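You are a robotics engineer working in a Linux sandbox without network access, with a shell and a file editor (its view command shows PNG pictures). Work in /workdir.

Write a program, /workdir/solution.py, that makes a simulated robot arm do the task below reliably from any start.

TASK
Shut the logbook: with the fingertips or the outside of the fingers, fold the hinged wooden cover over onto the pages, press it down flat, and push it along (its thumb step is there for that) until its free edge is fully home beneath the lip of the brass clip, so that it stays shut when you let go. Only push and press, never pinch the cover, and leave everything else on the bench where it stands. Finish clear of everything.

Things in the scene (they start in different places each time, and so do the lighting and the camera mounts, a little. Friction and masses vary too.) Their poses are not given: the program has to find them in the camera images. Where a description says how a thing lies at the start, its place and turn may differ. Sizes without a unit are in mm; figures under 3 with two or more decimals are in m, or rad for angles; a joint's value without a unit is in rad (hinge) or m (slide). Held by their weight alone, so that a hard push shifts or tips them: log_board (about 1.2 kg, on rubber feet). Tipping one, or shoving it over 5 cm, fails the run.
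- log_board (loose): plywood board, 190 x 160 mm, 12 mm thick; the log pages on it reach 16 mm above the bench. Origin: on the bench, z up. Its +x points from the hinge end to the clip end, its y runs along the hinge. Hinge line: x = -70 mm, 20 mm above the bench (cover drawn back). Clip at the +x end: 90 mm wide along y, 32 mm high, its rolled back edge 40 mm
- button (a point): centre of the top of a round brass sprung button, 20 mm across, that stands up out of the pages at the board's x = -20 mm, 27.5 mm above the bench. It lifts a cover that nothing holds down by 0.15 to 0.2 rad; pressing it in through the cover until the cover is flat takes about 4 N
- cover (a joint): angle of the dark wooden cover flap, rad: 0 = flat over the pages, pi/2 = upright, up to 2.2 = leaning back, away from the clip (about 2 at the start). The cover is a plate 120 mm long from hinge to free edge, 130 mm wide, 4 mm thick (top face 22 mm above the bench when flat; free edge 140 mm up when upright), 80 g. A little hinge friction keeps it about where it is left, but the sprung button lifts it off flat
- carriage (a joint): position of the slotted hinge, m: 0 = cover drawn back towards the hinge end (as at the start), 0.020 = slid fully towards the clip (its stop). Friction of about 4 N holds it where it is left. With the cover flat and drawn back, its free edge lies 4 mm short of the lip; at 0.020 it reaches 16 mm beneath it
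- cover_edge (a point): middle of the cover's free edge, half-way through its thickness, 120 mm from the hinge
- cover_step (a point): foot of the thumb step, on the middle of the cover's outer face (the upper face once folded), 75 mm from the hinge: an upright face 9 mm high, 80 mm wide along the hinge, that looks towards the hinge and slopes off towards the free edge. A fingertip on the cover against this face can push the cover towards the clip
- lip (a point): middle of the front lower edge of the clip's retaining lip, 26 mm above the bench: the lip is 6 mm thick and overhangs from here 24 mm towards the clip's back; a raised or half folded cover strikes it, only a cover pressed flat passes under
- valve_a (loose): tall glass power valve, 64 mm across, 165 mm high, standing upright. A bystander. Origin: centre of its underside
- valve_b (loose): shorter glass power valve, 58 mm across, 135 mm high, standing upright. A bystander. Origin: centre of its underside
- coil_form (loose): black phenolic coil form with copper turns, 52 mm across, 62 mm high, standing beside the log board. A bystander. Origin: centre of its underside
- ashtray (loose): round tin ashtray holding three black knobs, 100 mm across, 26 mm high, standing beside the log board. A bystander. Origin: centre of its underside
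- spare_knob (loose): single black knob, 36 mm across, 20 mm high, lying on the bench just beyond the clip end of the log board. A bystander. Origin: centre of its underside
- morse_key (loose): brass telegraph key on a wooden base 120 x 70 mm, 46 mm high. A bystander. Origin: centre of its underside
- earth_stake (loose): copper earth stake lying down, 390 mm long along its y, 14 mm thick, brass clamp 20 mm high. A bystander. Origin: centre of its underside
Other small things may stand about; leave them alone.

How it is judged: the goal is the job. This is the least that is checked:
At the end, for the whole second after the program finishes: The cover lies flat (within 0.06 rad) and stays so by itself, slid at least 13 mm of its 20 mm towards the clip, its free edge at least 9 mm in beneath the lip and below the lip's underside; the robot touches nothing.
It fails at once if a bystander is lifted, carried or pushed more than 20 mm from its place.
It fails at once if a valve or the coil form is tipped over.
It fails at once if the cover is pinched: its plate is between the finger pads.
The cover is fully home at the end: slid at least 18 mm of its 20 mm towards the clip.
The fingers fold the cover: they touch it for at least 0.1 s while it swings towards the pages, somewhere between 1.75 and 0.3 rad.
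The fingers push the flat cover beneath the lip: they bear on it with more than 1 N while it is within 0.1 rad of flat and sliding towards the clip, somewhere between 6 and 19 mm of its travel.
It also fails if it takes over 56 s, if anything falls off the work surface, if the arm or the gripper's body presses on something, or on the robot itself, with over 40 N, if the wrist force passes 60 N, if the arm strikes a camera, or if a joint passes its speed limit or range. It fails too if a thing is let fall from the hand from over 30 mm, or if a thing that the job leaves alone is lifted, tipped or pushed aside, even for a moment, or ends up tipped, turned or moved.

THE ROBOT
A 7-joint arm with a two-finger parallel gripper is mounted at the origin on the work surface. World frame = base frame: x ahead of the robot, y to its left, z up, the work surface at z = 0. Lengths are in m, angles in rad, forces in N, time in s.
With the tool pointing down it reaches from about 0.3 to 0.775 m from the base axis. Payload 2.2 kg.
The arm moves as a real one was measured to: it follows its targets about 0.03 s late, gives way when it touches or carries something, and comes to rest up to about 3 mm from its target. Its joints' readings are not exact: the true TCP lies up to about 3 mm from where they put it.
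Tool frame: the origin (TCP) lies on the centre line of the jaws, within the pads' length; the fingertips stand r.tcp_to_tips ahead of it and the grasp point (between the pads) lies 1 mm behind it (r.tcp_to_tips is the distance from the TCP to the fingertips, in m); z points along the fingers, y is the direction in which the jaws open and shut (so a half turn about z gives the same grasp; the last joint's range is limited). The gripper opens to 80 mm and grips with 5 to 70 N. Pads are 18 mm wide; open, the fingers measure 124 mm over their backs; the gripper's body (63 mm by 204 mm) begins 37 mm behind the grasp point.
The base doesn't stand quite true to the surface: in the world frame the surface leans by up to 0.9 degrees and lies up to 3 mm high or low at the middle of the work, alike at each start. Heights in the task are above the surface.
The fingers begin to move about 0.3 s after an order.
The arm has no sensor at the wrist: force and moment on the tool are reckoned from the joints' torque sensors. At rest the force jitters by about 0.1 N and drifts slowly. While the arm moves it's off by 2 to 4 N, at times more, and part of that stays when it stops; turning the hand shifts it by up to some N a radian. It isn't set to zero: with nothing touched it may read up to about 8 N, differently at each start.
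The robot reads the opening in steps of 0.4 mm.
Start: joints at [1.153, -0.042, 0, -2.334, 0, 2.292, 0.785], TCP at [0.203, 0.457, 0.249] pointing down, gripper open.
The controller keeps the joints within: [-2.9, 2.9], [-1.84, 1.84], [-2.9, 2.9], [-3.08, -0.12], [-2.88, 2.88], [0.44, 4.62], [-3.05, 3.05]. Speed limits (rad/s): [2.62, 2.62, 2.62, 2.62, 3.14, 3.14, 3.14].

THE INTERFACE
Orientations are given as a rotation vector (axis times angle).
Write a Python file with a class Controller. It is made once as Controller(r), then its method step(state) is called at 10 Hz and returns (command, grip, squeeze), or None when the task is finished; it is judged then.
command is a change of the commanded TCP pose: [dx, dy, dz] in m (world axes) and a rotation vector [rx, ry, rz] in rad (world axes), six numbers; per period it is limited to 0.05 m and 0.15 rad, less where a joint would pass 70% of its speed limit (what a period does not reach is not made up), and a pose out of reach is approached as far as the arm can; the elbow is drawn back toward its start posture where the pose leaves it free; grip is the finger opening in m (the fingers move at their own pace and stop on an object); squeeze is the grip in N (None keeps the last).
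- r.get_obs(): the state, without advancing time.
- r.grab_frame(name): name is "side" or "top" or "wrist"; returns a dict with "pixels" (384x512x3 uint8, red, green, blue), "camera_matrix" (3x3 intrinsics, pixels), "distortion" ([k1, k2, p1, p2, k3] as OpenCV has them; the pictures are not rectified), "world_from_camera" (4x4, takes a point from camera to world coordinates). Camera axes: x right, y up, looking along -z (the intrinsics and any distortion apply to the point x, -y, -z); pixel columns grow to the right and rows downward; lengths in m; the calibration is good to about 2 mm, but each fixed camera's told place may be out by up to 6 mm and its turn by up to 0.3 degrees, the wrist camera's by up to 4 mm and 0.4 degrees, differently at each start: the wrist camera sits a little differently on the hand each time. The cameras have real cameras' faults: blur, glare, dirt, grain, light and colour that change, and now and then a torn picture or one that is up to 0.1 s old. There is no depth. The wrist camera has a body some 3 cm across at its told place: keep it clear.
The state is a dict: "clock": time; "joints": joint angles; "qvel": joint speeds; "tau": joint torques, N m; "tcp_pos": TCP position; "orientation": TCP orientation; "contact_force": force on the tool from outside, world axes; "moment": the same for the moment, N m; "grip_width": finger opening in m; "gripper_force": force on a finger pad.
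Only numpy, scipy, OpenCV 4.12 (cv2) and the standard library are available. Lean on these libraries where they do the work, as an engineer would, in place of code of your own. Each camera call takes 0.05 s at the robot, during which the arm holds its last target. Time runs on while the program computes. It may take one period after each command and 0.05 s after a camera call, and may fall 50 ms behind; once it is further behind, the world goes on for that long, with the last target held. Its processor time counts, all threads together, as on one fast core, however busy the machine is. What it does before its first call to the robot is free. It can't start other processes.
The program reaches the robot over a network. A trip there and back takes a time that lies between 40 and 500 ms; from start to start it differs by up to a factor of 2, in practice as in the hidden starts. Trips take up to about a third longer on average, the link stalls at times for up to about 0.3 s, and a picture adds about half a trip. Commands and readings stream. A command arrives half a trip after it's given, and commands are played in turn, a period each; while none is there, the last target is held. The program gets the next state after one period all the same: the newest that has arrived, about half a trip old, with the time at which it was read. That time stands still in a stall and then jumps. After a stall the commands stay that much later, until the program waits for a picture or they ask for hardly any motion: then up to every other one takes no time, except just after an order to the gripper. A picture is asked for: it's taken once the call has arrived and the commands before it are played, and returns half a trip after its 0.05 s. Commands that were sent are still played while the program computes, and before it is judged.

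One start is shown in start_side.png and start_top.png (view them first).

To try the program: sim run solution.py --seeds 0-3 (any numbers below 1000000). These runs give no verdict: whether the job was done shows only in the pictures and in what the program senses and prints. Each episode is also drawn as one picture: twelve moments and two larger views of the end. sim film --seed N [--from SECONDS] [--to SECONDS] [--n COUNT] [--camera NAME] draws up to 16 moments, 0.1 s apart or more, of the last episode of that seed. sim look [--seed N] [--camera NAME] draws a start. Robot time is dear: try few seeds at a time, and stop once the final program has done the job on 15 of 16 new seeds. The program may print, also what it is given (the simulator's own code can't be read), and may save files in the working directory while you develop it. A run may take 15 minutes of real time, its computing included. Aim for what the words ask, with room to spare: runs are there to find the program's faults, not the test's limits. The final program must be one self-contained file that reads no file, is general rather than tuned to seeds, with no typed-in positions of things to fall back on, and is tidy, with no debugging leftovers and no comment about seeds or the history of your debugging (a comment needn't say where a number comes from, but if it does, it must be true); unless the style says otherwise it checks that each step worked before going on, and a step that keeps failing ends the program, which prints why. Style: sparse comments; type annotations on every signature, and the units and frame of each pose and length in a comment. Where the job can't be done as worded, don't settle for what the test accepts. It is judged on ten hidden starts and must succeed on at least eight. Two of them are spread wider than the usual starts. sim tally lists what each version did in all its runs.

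View /workdir/start_side.png

View /workdir/start_top.png

```bash
cd /workdir; ls -la; sim --help; sim run --help; sim look --help; sim film --help; nproc; python3 -V
```

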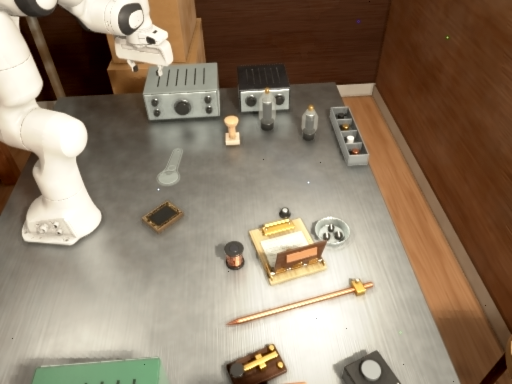

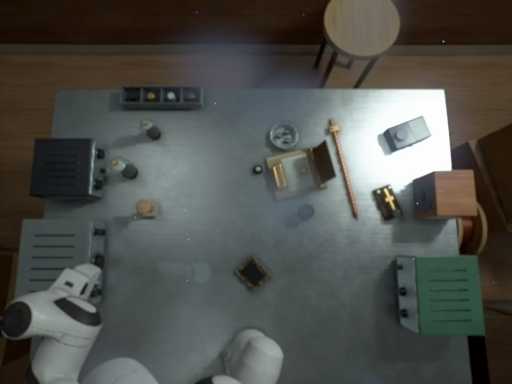

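```text
total 448
drwxr-xr-x  3 agent agent   4096 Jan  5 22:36 .
drwxr-xr-x 23 root  root    4096 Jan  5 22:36 ..
drwxr-xr-x  2 agent agent   4096 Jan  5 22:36 pics
-rw-r--r--  1 agent agent 241140 Jan  1  1970 start_side.png
-rw-r--r--  1 agent agent 204736 Jan  1  1970 start_top.png
usage: sim [-h] {run,look,film,tally} ...

positional arguments:
  {run,look,film,tally}

options:
  -h, --help            show this help message and exit
usage: sim run [-h] [--seeds SEEDS] [--film] program

positional arguments:
  program

options:
  -h, --help     show this help message and exit
  --seeds SEEDS
  --film
usage: sim look [-h] [--seed SEED] [--camera CAMERA]

options:
  -h, --help       show this help message and exit
  --seed SEED
  --camera CAMERA
usage: sim film [-h] [--seed SEED] [--from START] [--to STOP] [--n N]
                [--camera CAMERA]

options:
  -h, --help       show this help message and exit
  --seed SEED
  --from START
  --to STOP
  --n N
  --camera CAMERA
4
Python 3.13.15
```

```bash
cd /workdir; for s in 0 1 2 3 4 5 6 7; do sim look --seed $s; done; sim look --seed 0 --camera wrist; ls pics; sim tally
```

```text
picture: /workdir/pics/look_1.png
picture: /workdir/pics/look_2.png
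picture: /workdir/pics/look_3.png
picture: /workdir/pics/look_4.png
picture: /workdir/pics/look_5.png
picture: /workdir/pics/look_6.png
picture: /workdir/pics/look_7.png
picture: /workdir/pics/look_8.png
picture: /workdir/pics/look_9.png
look_1.png
look_2.png
look_3.png
look_4.png
look_5.png
look_6.png
look_7.png
look_8.png
look_9.png
no runs yet
```

```bash
cd /workdir; python3 -c "
import cv2,numpy as np
im=[cv2.imread(f'pics/look_{i}.png') for i in range(1,10)]
print([i.shape for i in im])
"
```

View /workdir/pics/look_1.png

```text
[(384, 512, 3), (384, 512, 3), (384, 512, 3), (384, 512, 3), (384, 512, 3), (384, 512, 3), (384, 512, 3), (384, 512, 3), (384, 512, 3)]
```

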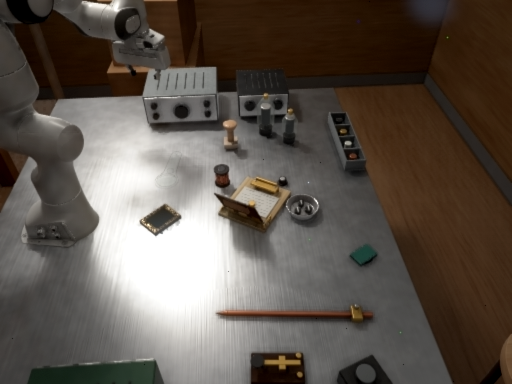

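```bash
cd /workdir; for s in 0 1 2 3 4 5 6 7 8; do sim look --seed $s --camera top; done >/dev/null; python3 -c "
import cv2,numpy as np
for n,o in (('a',1),('b',10)):
  im=[cv2.imread(f'pics/look_{i}.png') for i in range(o,o+9)]
  cv2.imwrite(f'/tmp/{n}.png',np.vstack([np.hstack(im[k:k+3]) for k in (0,3,6)]))
"
```

View /tmp/a.png

View /tmp/b.png

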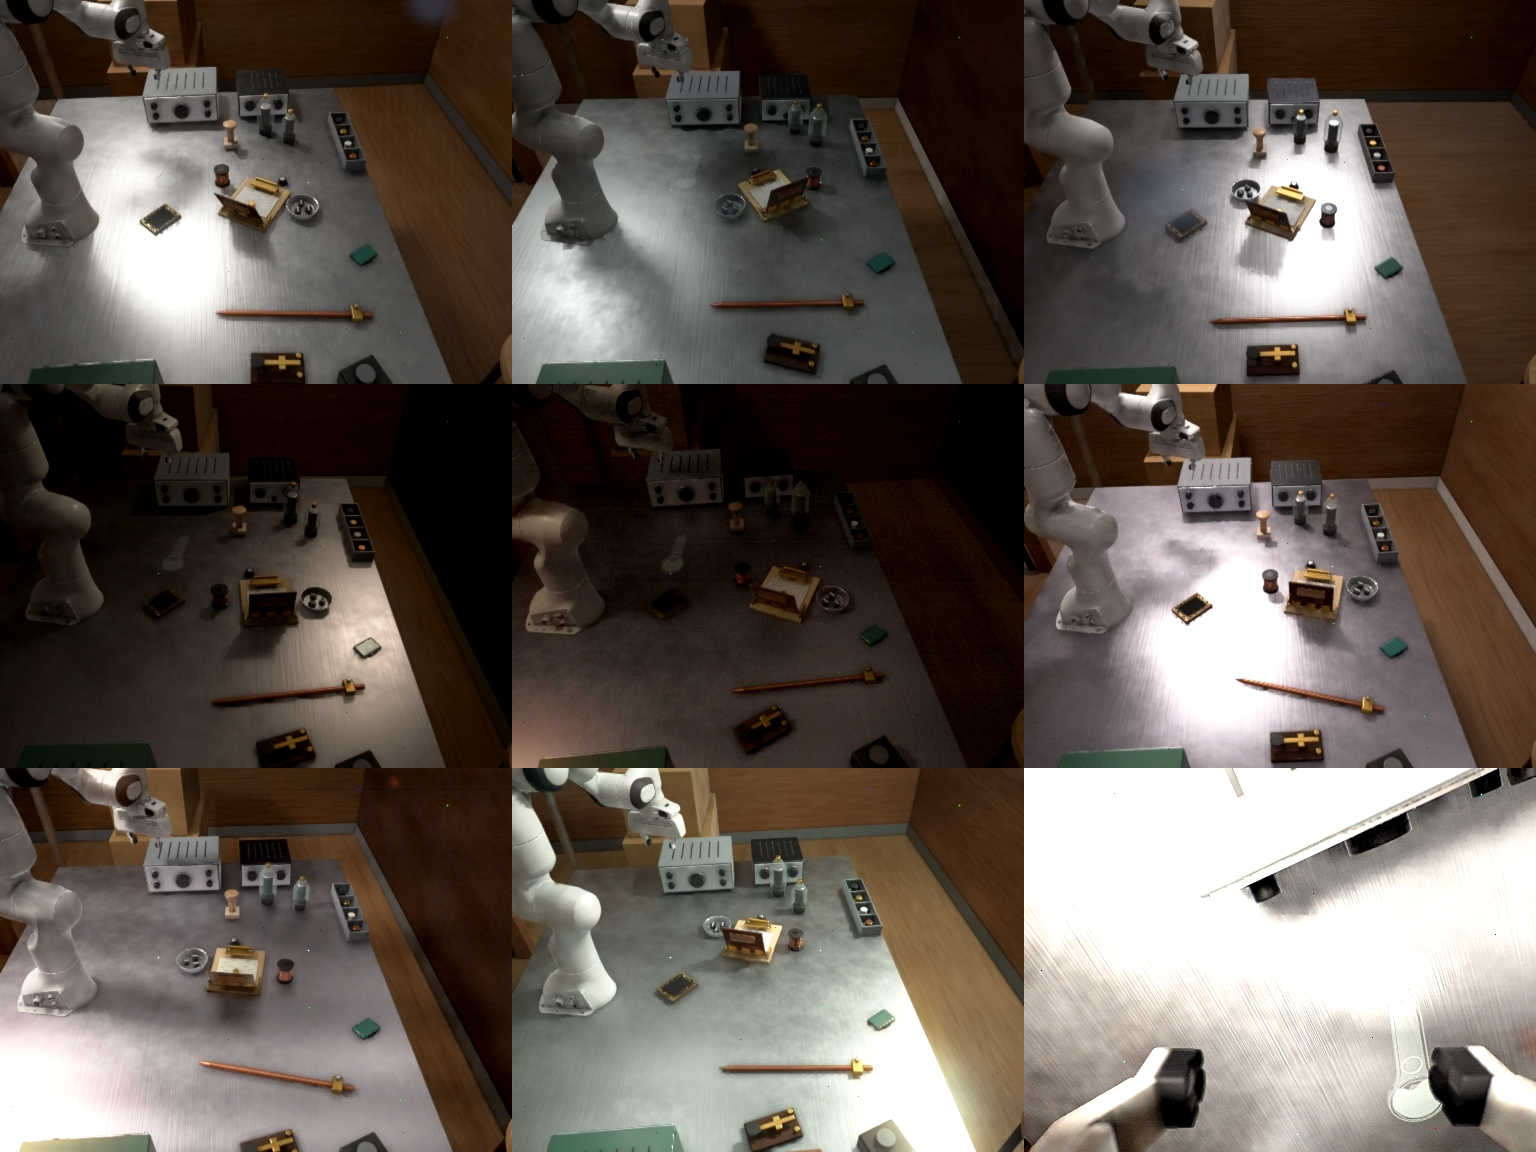

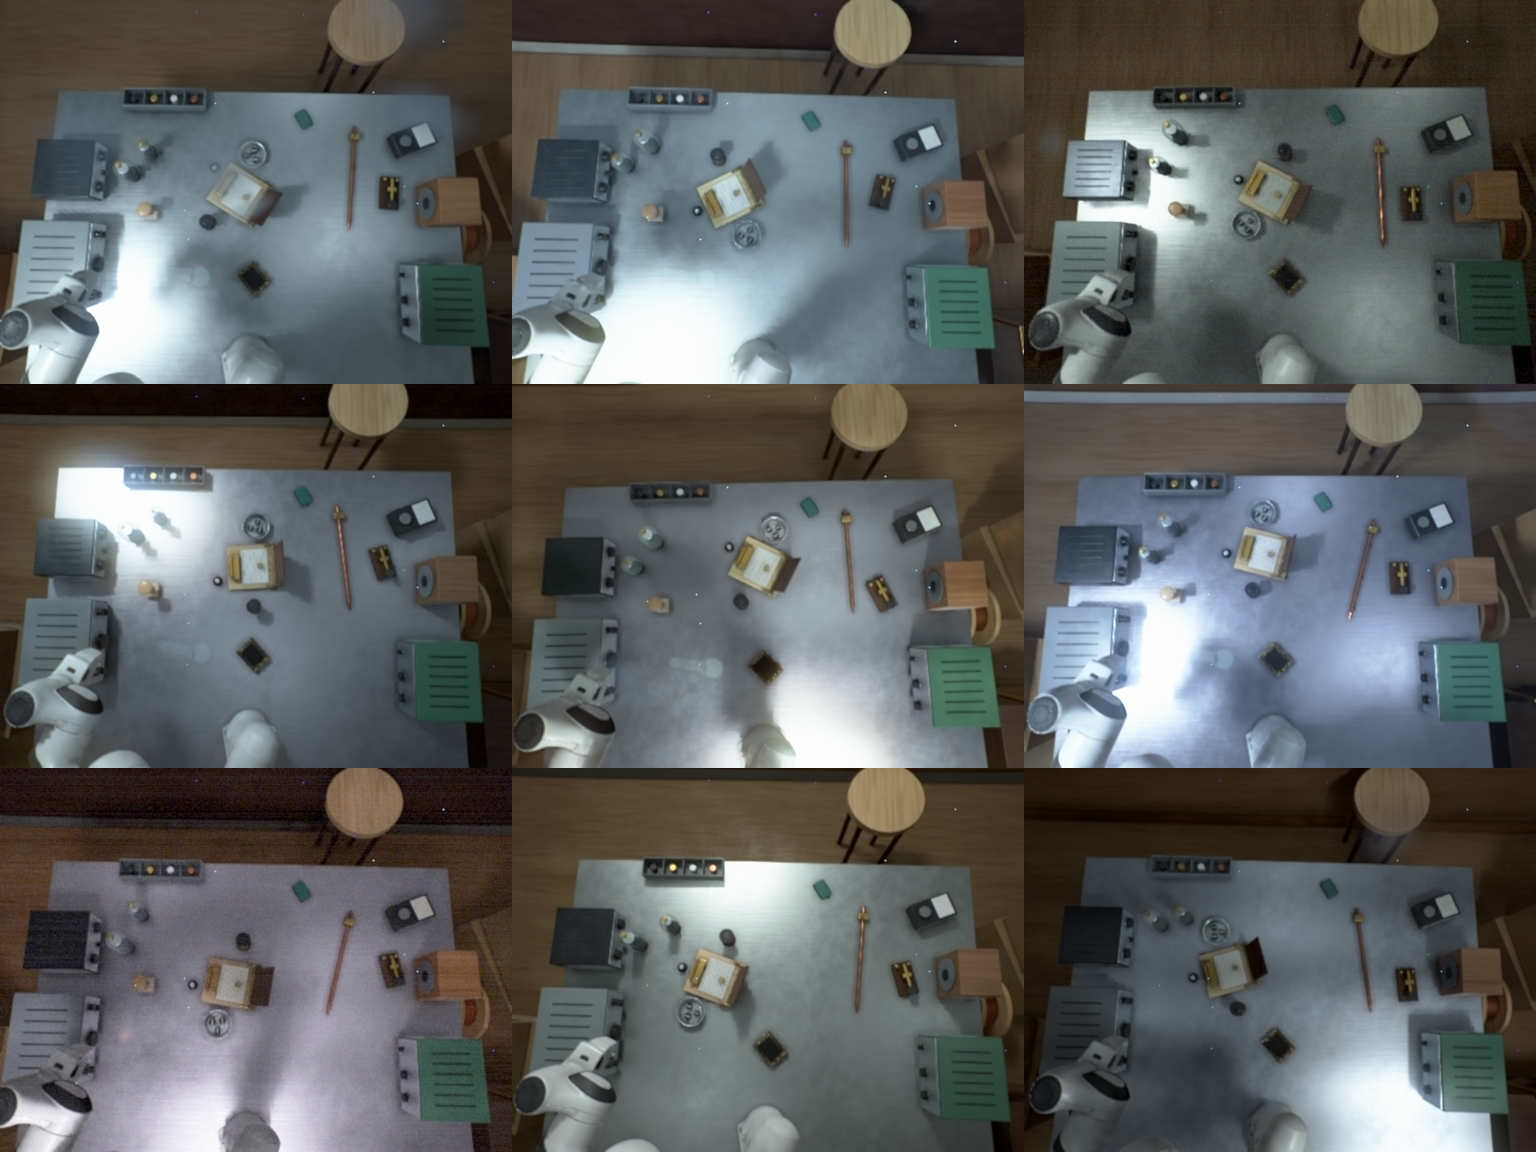

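```bash
cd /workdir; mkdir -p data; cat > explore.py <<'E'
import numpy as np, pickle, time
from scipy.spatial.transform import Rotation as R
class Controller:
    def __init__(s,r):
        s.r=r; s.g=s.run(); s.log=[]; s.grip=0.08
    def step(s,st):
        s.st=st
        return next(s.g,None)
    def snap(s,n):
        f=s.r.grab_frame(n); s.log.append((n,f,s.r.get_obs()))
    def move(s,p,Rt,T):
        n=int(T*10); p=np.array(p); dp=p-s.p; dr=(Rt*s.R.inv()).as_rotvec()
        u=np.linspace(0,1,n+1); u=np.diff(3*u*u-2*u**3)
        for k in u: yield np.r_[dp*k,dr*k],s.grip,20
        s.p=p;s.R=Rt
        for k in range(8): yield np.zeros(6),s.grip,20
        print('at',s.st['clock'],s.st['tcp_pos']-p,(R.from_rotvec(s.st['orientation'])*Rt.inv()).as_rotvec(),np.round(s.st['joints'],2),s.st['contact_force'])
    def run(s):
        np.set_printoptions(precision=4,suppress=True)
        print(s.st, s.r.tcp_to_tips)
        s.p=np.array(s.st['tcp_pos']); s.R=R.from_rotvec(s.st['orientation'])
        print(s.R.as_matrix())
        for n in ('top','side','wrist'):
            s.snap(n); f=s.log[-1][1]; print(n,{k:v for k,v in f.items() if k!='pixels'})
        T=np.eye(4);T[:3,:3]=s.R.as_matrix();T[:3,3]=s.p
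        print(np.linalg.inv(T)@f['world_from_camera'])
        down=lambda y:R.from_euler('z',y)*R.from_euler('x',np.pi)
        yield from s.move([0.48,0.03,0.30],down(0),2.5)
        s.snap('wrist')
        s.grip=0
        yield from s.move([0.55,-0.03,0.25],down(1.57),2.5)
        s.snap('wrist');s.snap('side');s.snap('top')
        pickle.dump(s.log,open(f'data/ex_{time.time_ns()}.pkl','wb'))
E
sim run explore.py --seeds 0-1; ls data
```

```text
seed 0: ran (9.58 s)
  peaks (forces smoothed over 0.04 s; joint_speed as a share of its limit): {'wrist_N': 1.0, 'joint_speed': 0.33}
  printed:
    {'clock': 0.0, 'joints': array([ 1.1527, -0.0424,  0.0001, -2.3365,  0.    ,  2.2922,  0.7854]), 'qvel': array([-0.0022, -0.0006, -0.0018,  0.0009,  0.0014,  0.0036,  0.0002]), 'tau': array([  0.2163, -27.7133,   0.1633,  21.8854,   0.5891,   2.3481,
             0.0004]), 'tcp_pos': array([0.2026, 0.4561, 0.2486]), 'orientation': array([ 2.6332,  1.7117, -0.0024]), 'contact_force': array([ 1.3077,  1.197 , -1.9209]), 'moment': array([ 0.1427, -0.2966, -0.089 ]), 'gripper_force': 0.0, 'grip_width': 0.08058} 0.008
    [[ 0.4059  0.9139 -0.0008]
     [ 0.9139 -0.4059 -0.0017]
     [-0.0018 -0.     -1.    ]]
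    top {'camera_matrix': array([[348.8213,   0.    , 255.5   ],
           [  0.    , 348.8213, 191.5   ],
           [  0.    ,   0.    ,   1.    ]]), 'distortion': array([-0.05,  0.06,  0.  ,  0.  ,  0.  ]), 'world_from_camera': array([[ 0.011 ,  0.9888, -0.1491,  0.3762],
           [-0.9999,  0.0112,  0.0007, -0.0128],
           [ 0.0023,  0.1491,  0.9888,  1.2459],
           [ 0.    ,  0.    ,  0.    ,  1.    ]])}
    side {'camera_matrix': array([[427.624,   0.   , 255.5  ],
           [  0.   , 427.624, 191.5  ],
           [  0.   ,   0.   ,   1.   ]]), 'distortion': array([0., 0., 0., 0., 0.]), 'world_from_camera': array([[ 0.9973,  0.0645, -0.0346,  0.5065],
           [-0.0693,  0.68  , -0.7299, -0.9237],
           [-0.0236,  0.7303,  0.6827,  0.9515],
           [ 0.    ,  0.    ,  0.    ,  1.    ]])}
    wrist {'camera_matrix': array([[311.912,   0.   , 257.7  ],
           [  0.   , 311.576, 191.044],
           [  0.   ,   0.   ,   1.   ]]), 'distortion': array([-0.055 ,  0.063 , -0.001 ,  0.0001, -0.0207]), 'world_from_camera': array([[ 0.9144,  0.3841,  0.1281,  0.2199],
           [-0.4049,  0.8682,  0.2869,  0.5225],
           [-0.001 , -0.3142,  0.9494,  0.3323],
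           [ 0.    ,  0.    ,  0.    ,  1.    ]])}
    [[ 0.0012  0.9499  0.3124  0.0675]
     [ 1.     -0.0014  0.0006 -0.0111]
     [ 0.001   0.3124 -0.9499 -0.0838]
     [ 0.      0.      0.      1.    ]]
    at 3.9417 [-0.0002  0.0004  0.0002] [-0.0017 -0.0031 -0.0019] [ 0.34 -0.18 -0.26 -2.34 -0.06  2.17  0.89] [ 5.1899 -3.3679 -2.5381]
    at 7.5 [-0.0004  0.0006  0.0001] [ 0.0012  0.     -0.0011] [ 0.07  0.1  -0.12 -2.16  0.02  2.25 -0.85] [-2.7474  2.3554 -2.5195]
seed 1: ran (9.68 s)
  peaks (forces smoothed over 0.04 s; joint_speed as a share of its limit): {'wrist_N': 1.3, 'joint_speed': 0.33}
  printed:
    {'clock': 0.0, 'joints': array([ 1.1527, -0.0424,  0.0001, -2.3365,  0.    ,  2.2922,  0.7854]), 'qvel': array([-0.0018,  0.0002,  0.0024,  0.0027,  0.0017,  0.0019,  0.0008]), 'tau': array([  0.2176, -27.2807,   0.1762,  22.7165,   0.4303,   2.9599,
            -0.017 ]), 'tcp_pos': array([0.2026, 0.4561, 0.2486]), 'orientation': array([ 2.6332,  1.7117, -0.0024]), 'contact_force': array([-0.1855, -2.0797, -0.5207]), 'moment': array([-0.0817,  0.0216, -0.0981]), 'gripper_force': 0.0, 'grip_width': 0.08058} 0.008
    [[ 0.4059  0.9139 -0.0008]
     [ 0.9139 -0.4059 -0.0017]
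     [-0.0018 -0.     -1.    ]]
    top {'camera_matrix': array([[348.8213,   0.    , 255.5   ],
           [  0.    , 348.8213, 191.5   ],
           [  0.    ,   0.    ,   1.    ]]), 'distortion': array([-0.05,  0.06,  0.  ,  0.  ,  0.  ]), 'world_from_camera': array([[ 0.0145,  0.9879, -0.1541,  0.3753],
           [-0.9995,  0.0187,  0.0259,  0.0078],
           [ 0.0285,  0.1537,  0.9877,  1.2277],
           [ 0.    ,  0.    ,  0.    ,  1.    ]])}
    side {'camera_matrix': array([[427.624,   0.   , 255.5  ],
           [  0.   , 427.624, 191.5  ],
           [  0.   ,   0.   ,   1.   ]]), 'distortion': array([0., 0., 0., 0., 0.]), 'world_from_camera': array([[ 0.9994,  0.0339, -0.0099,  0.5229],
           [-0.0301,  0.6727, -0.7393, -0.9262],
           [-0.0184,  0.7392,  0.6733,  0.9471],
           [ 0.    ,  0.    ,  0.    ,  1.    ]])}
    wrist {'camera_matrix': array([[311.912,   0.   , 257.7  ],
           [  0.   , 311.576, 191.044],
           [  0.   ,   0.   ,   1.   ]]), 'distortion': array([-0.055 ,  0.063 , -0.001 ,  0.0001, -0.0207]), 'world_from_camera': array([[ 0.9144,  0.3841,  0.1281,  0.2199],
           [-0.4049,  0.8682,  0.2869,  0.5225],
           [-0.001 , -0.3142,  0.9494,  0.3323],
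           [ 0.    ,  0.    ,  0.    ,  1.    ]])}
    [[ 0.0012  0.9499  0.3124  0.0675]
     [ 1.     -0.0014  0.0006 -0.0111]
     [ 0.001   0.3124 -0.9499 -0.0838]
     [ 0.      0.      0.      1.    ]]
    at 3.9417 [-0.0002  0.0005  0.0002] [-0.0017 -0.0031 -0.0018] [ 0.34 -0.18 -0.27 -2.34 -0.06  2.17  0.9 ] [-4.5967 -0.7813 -1.0071]
    at 7.525 [-0.0004  0.0006  0.0001] [ 0.0012  0.     -0.0011] [ 0.07  0.1  -0.12 -2.16  0.02  2.25 -0.85] [ 1.2636  0.6293 -0.1332]
seed 0 drawn, picture: /workdir/pics/film_2_0.png
seed 1 drawn, picture: /workdir/pics/film_2_1.png
2 run
ex_1799188710469026379.pkl
ex_1799188710815501834.pkl
```

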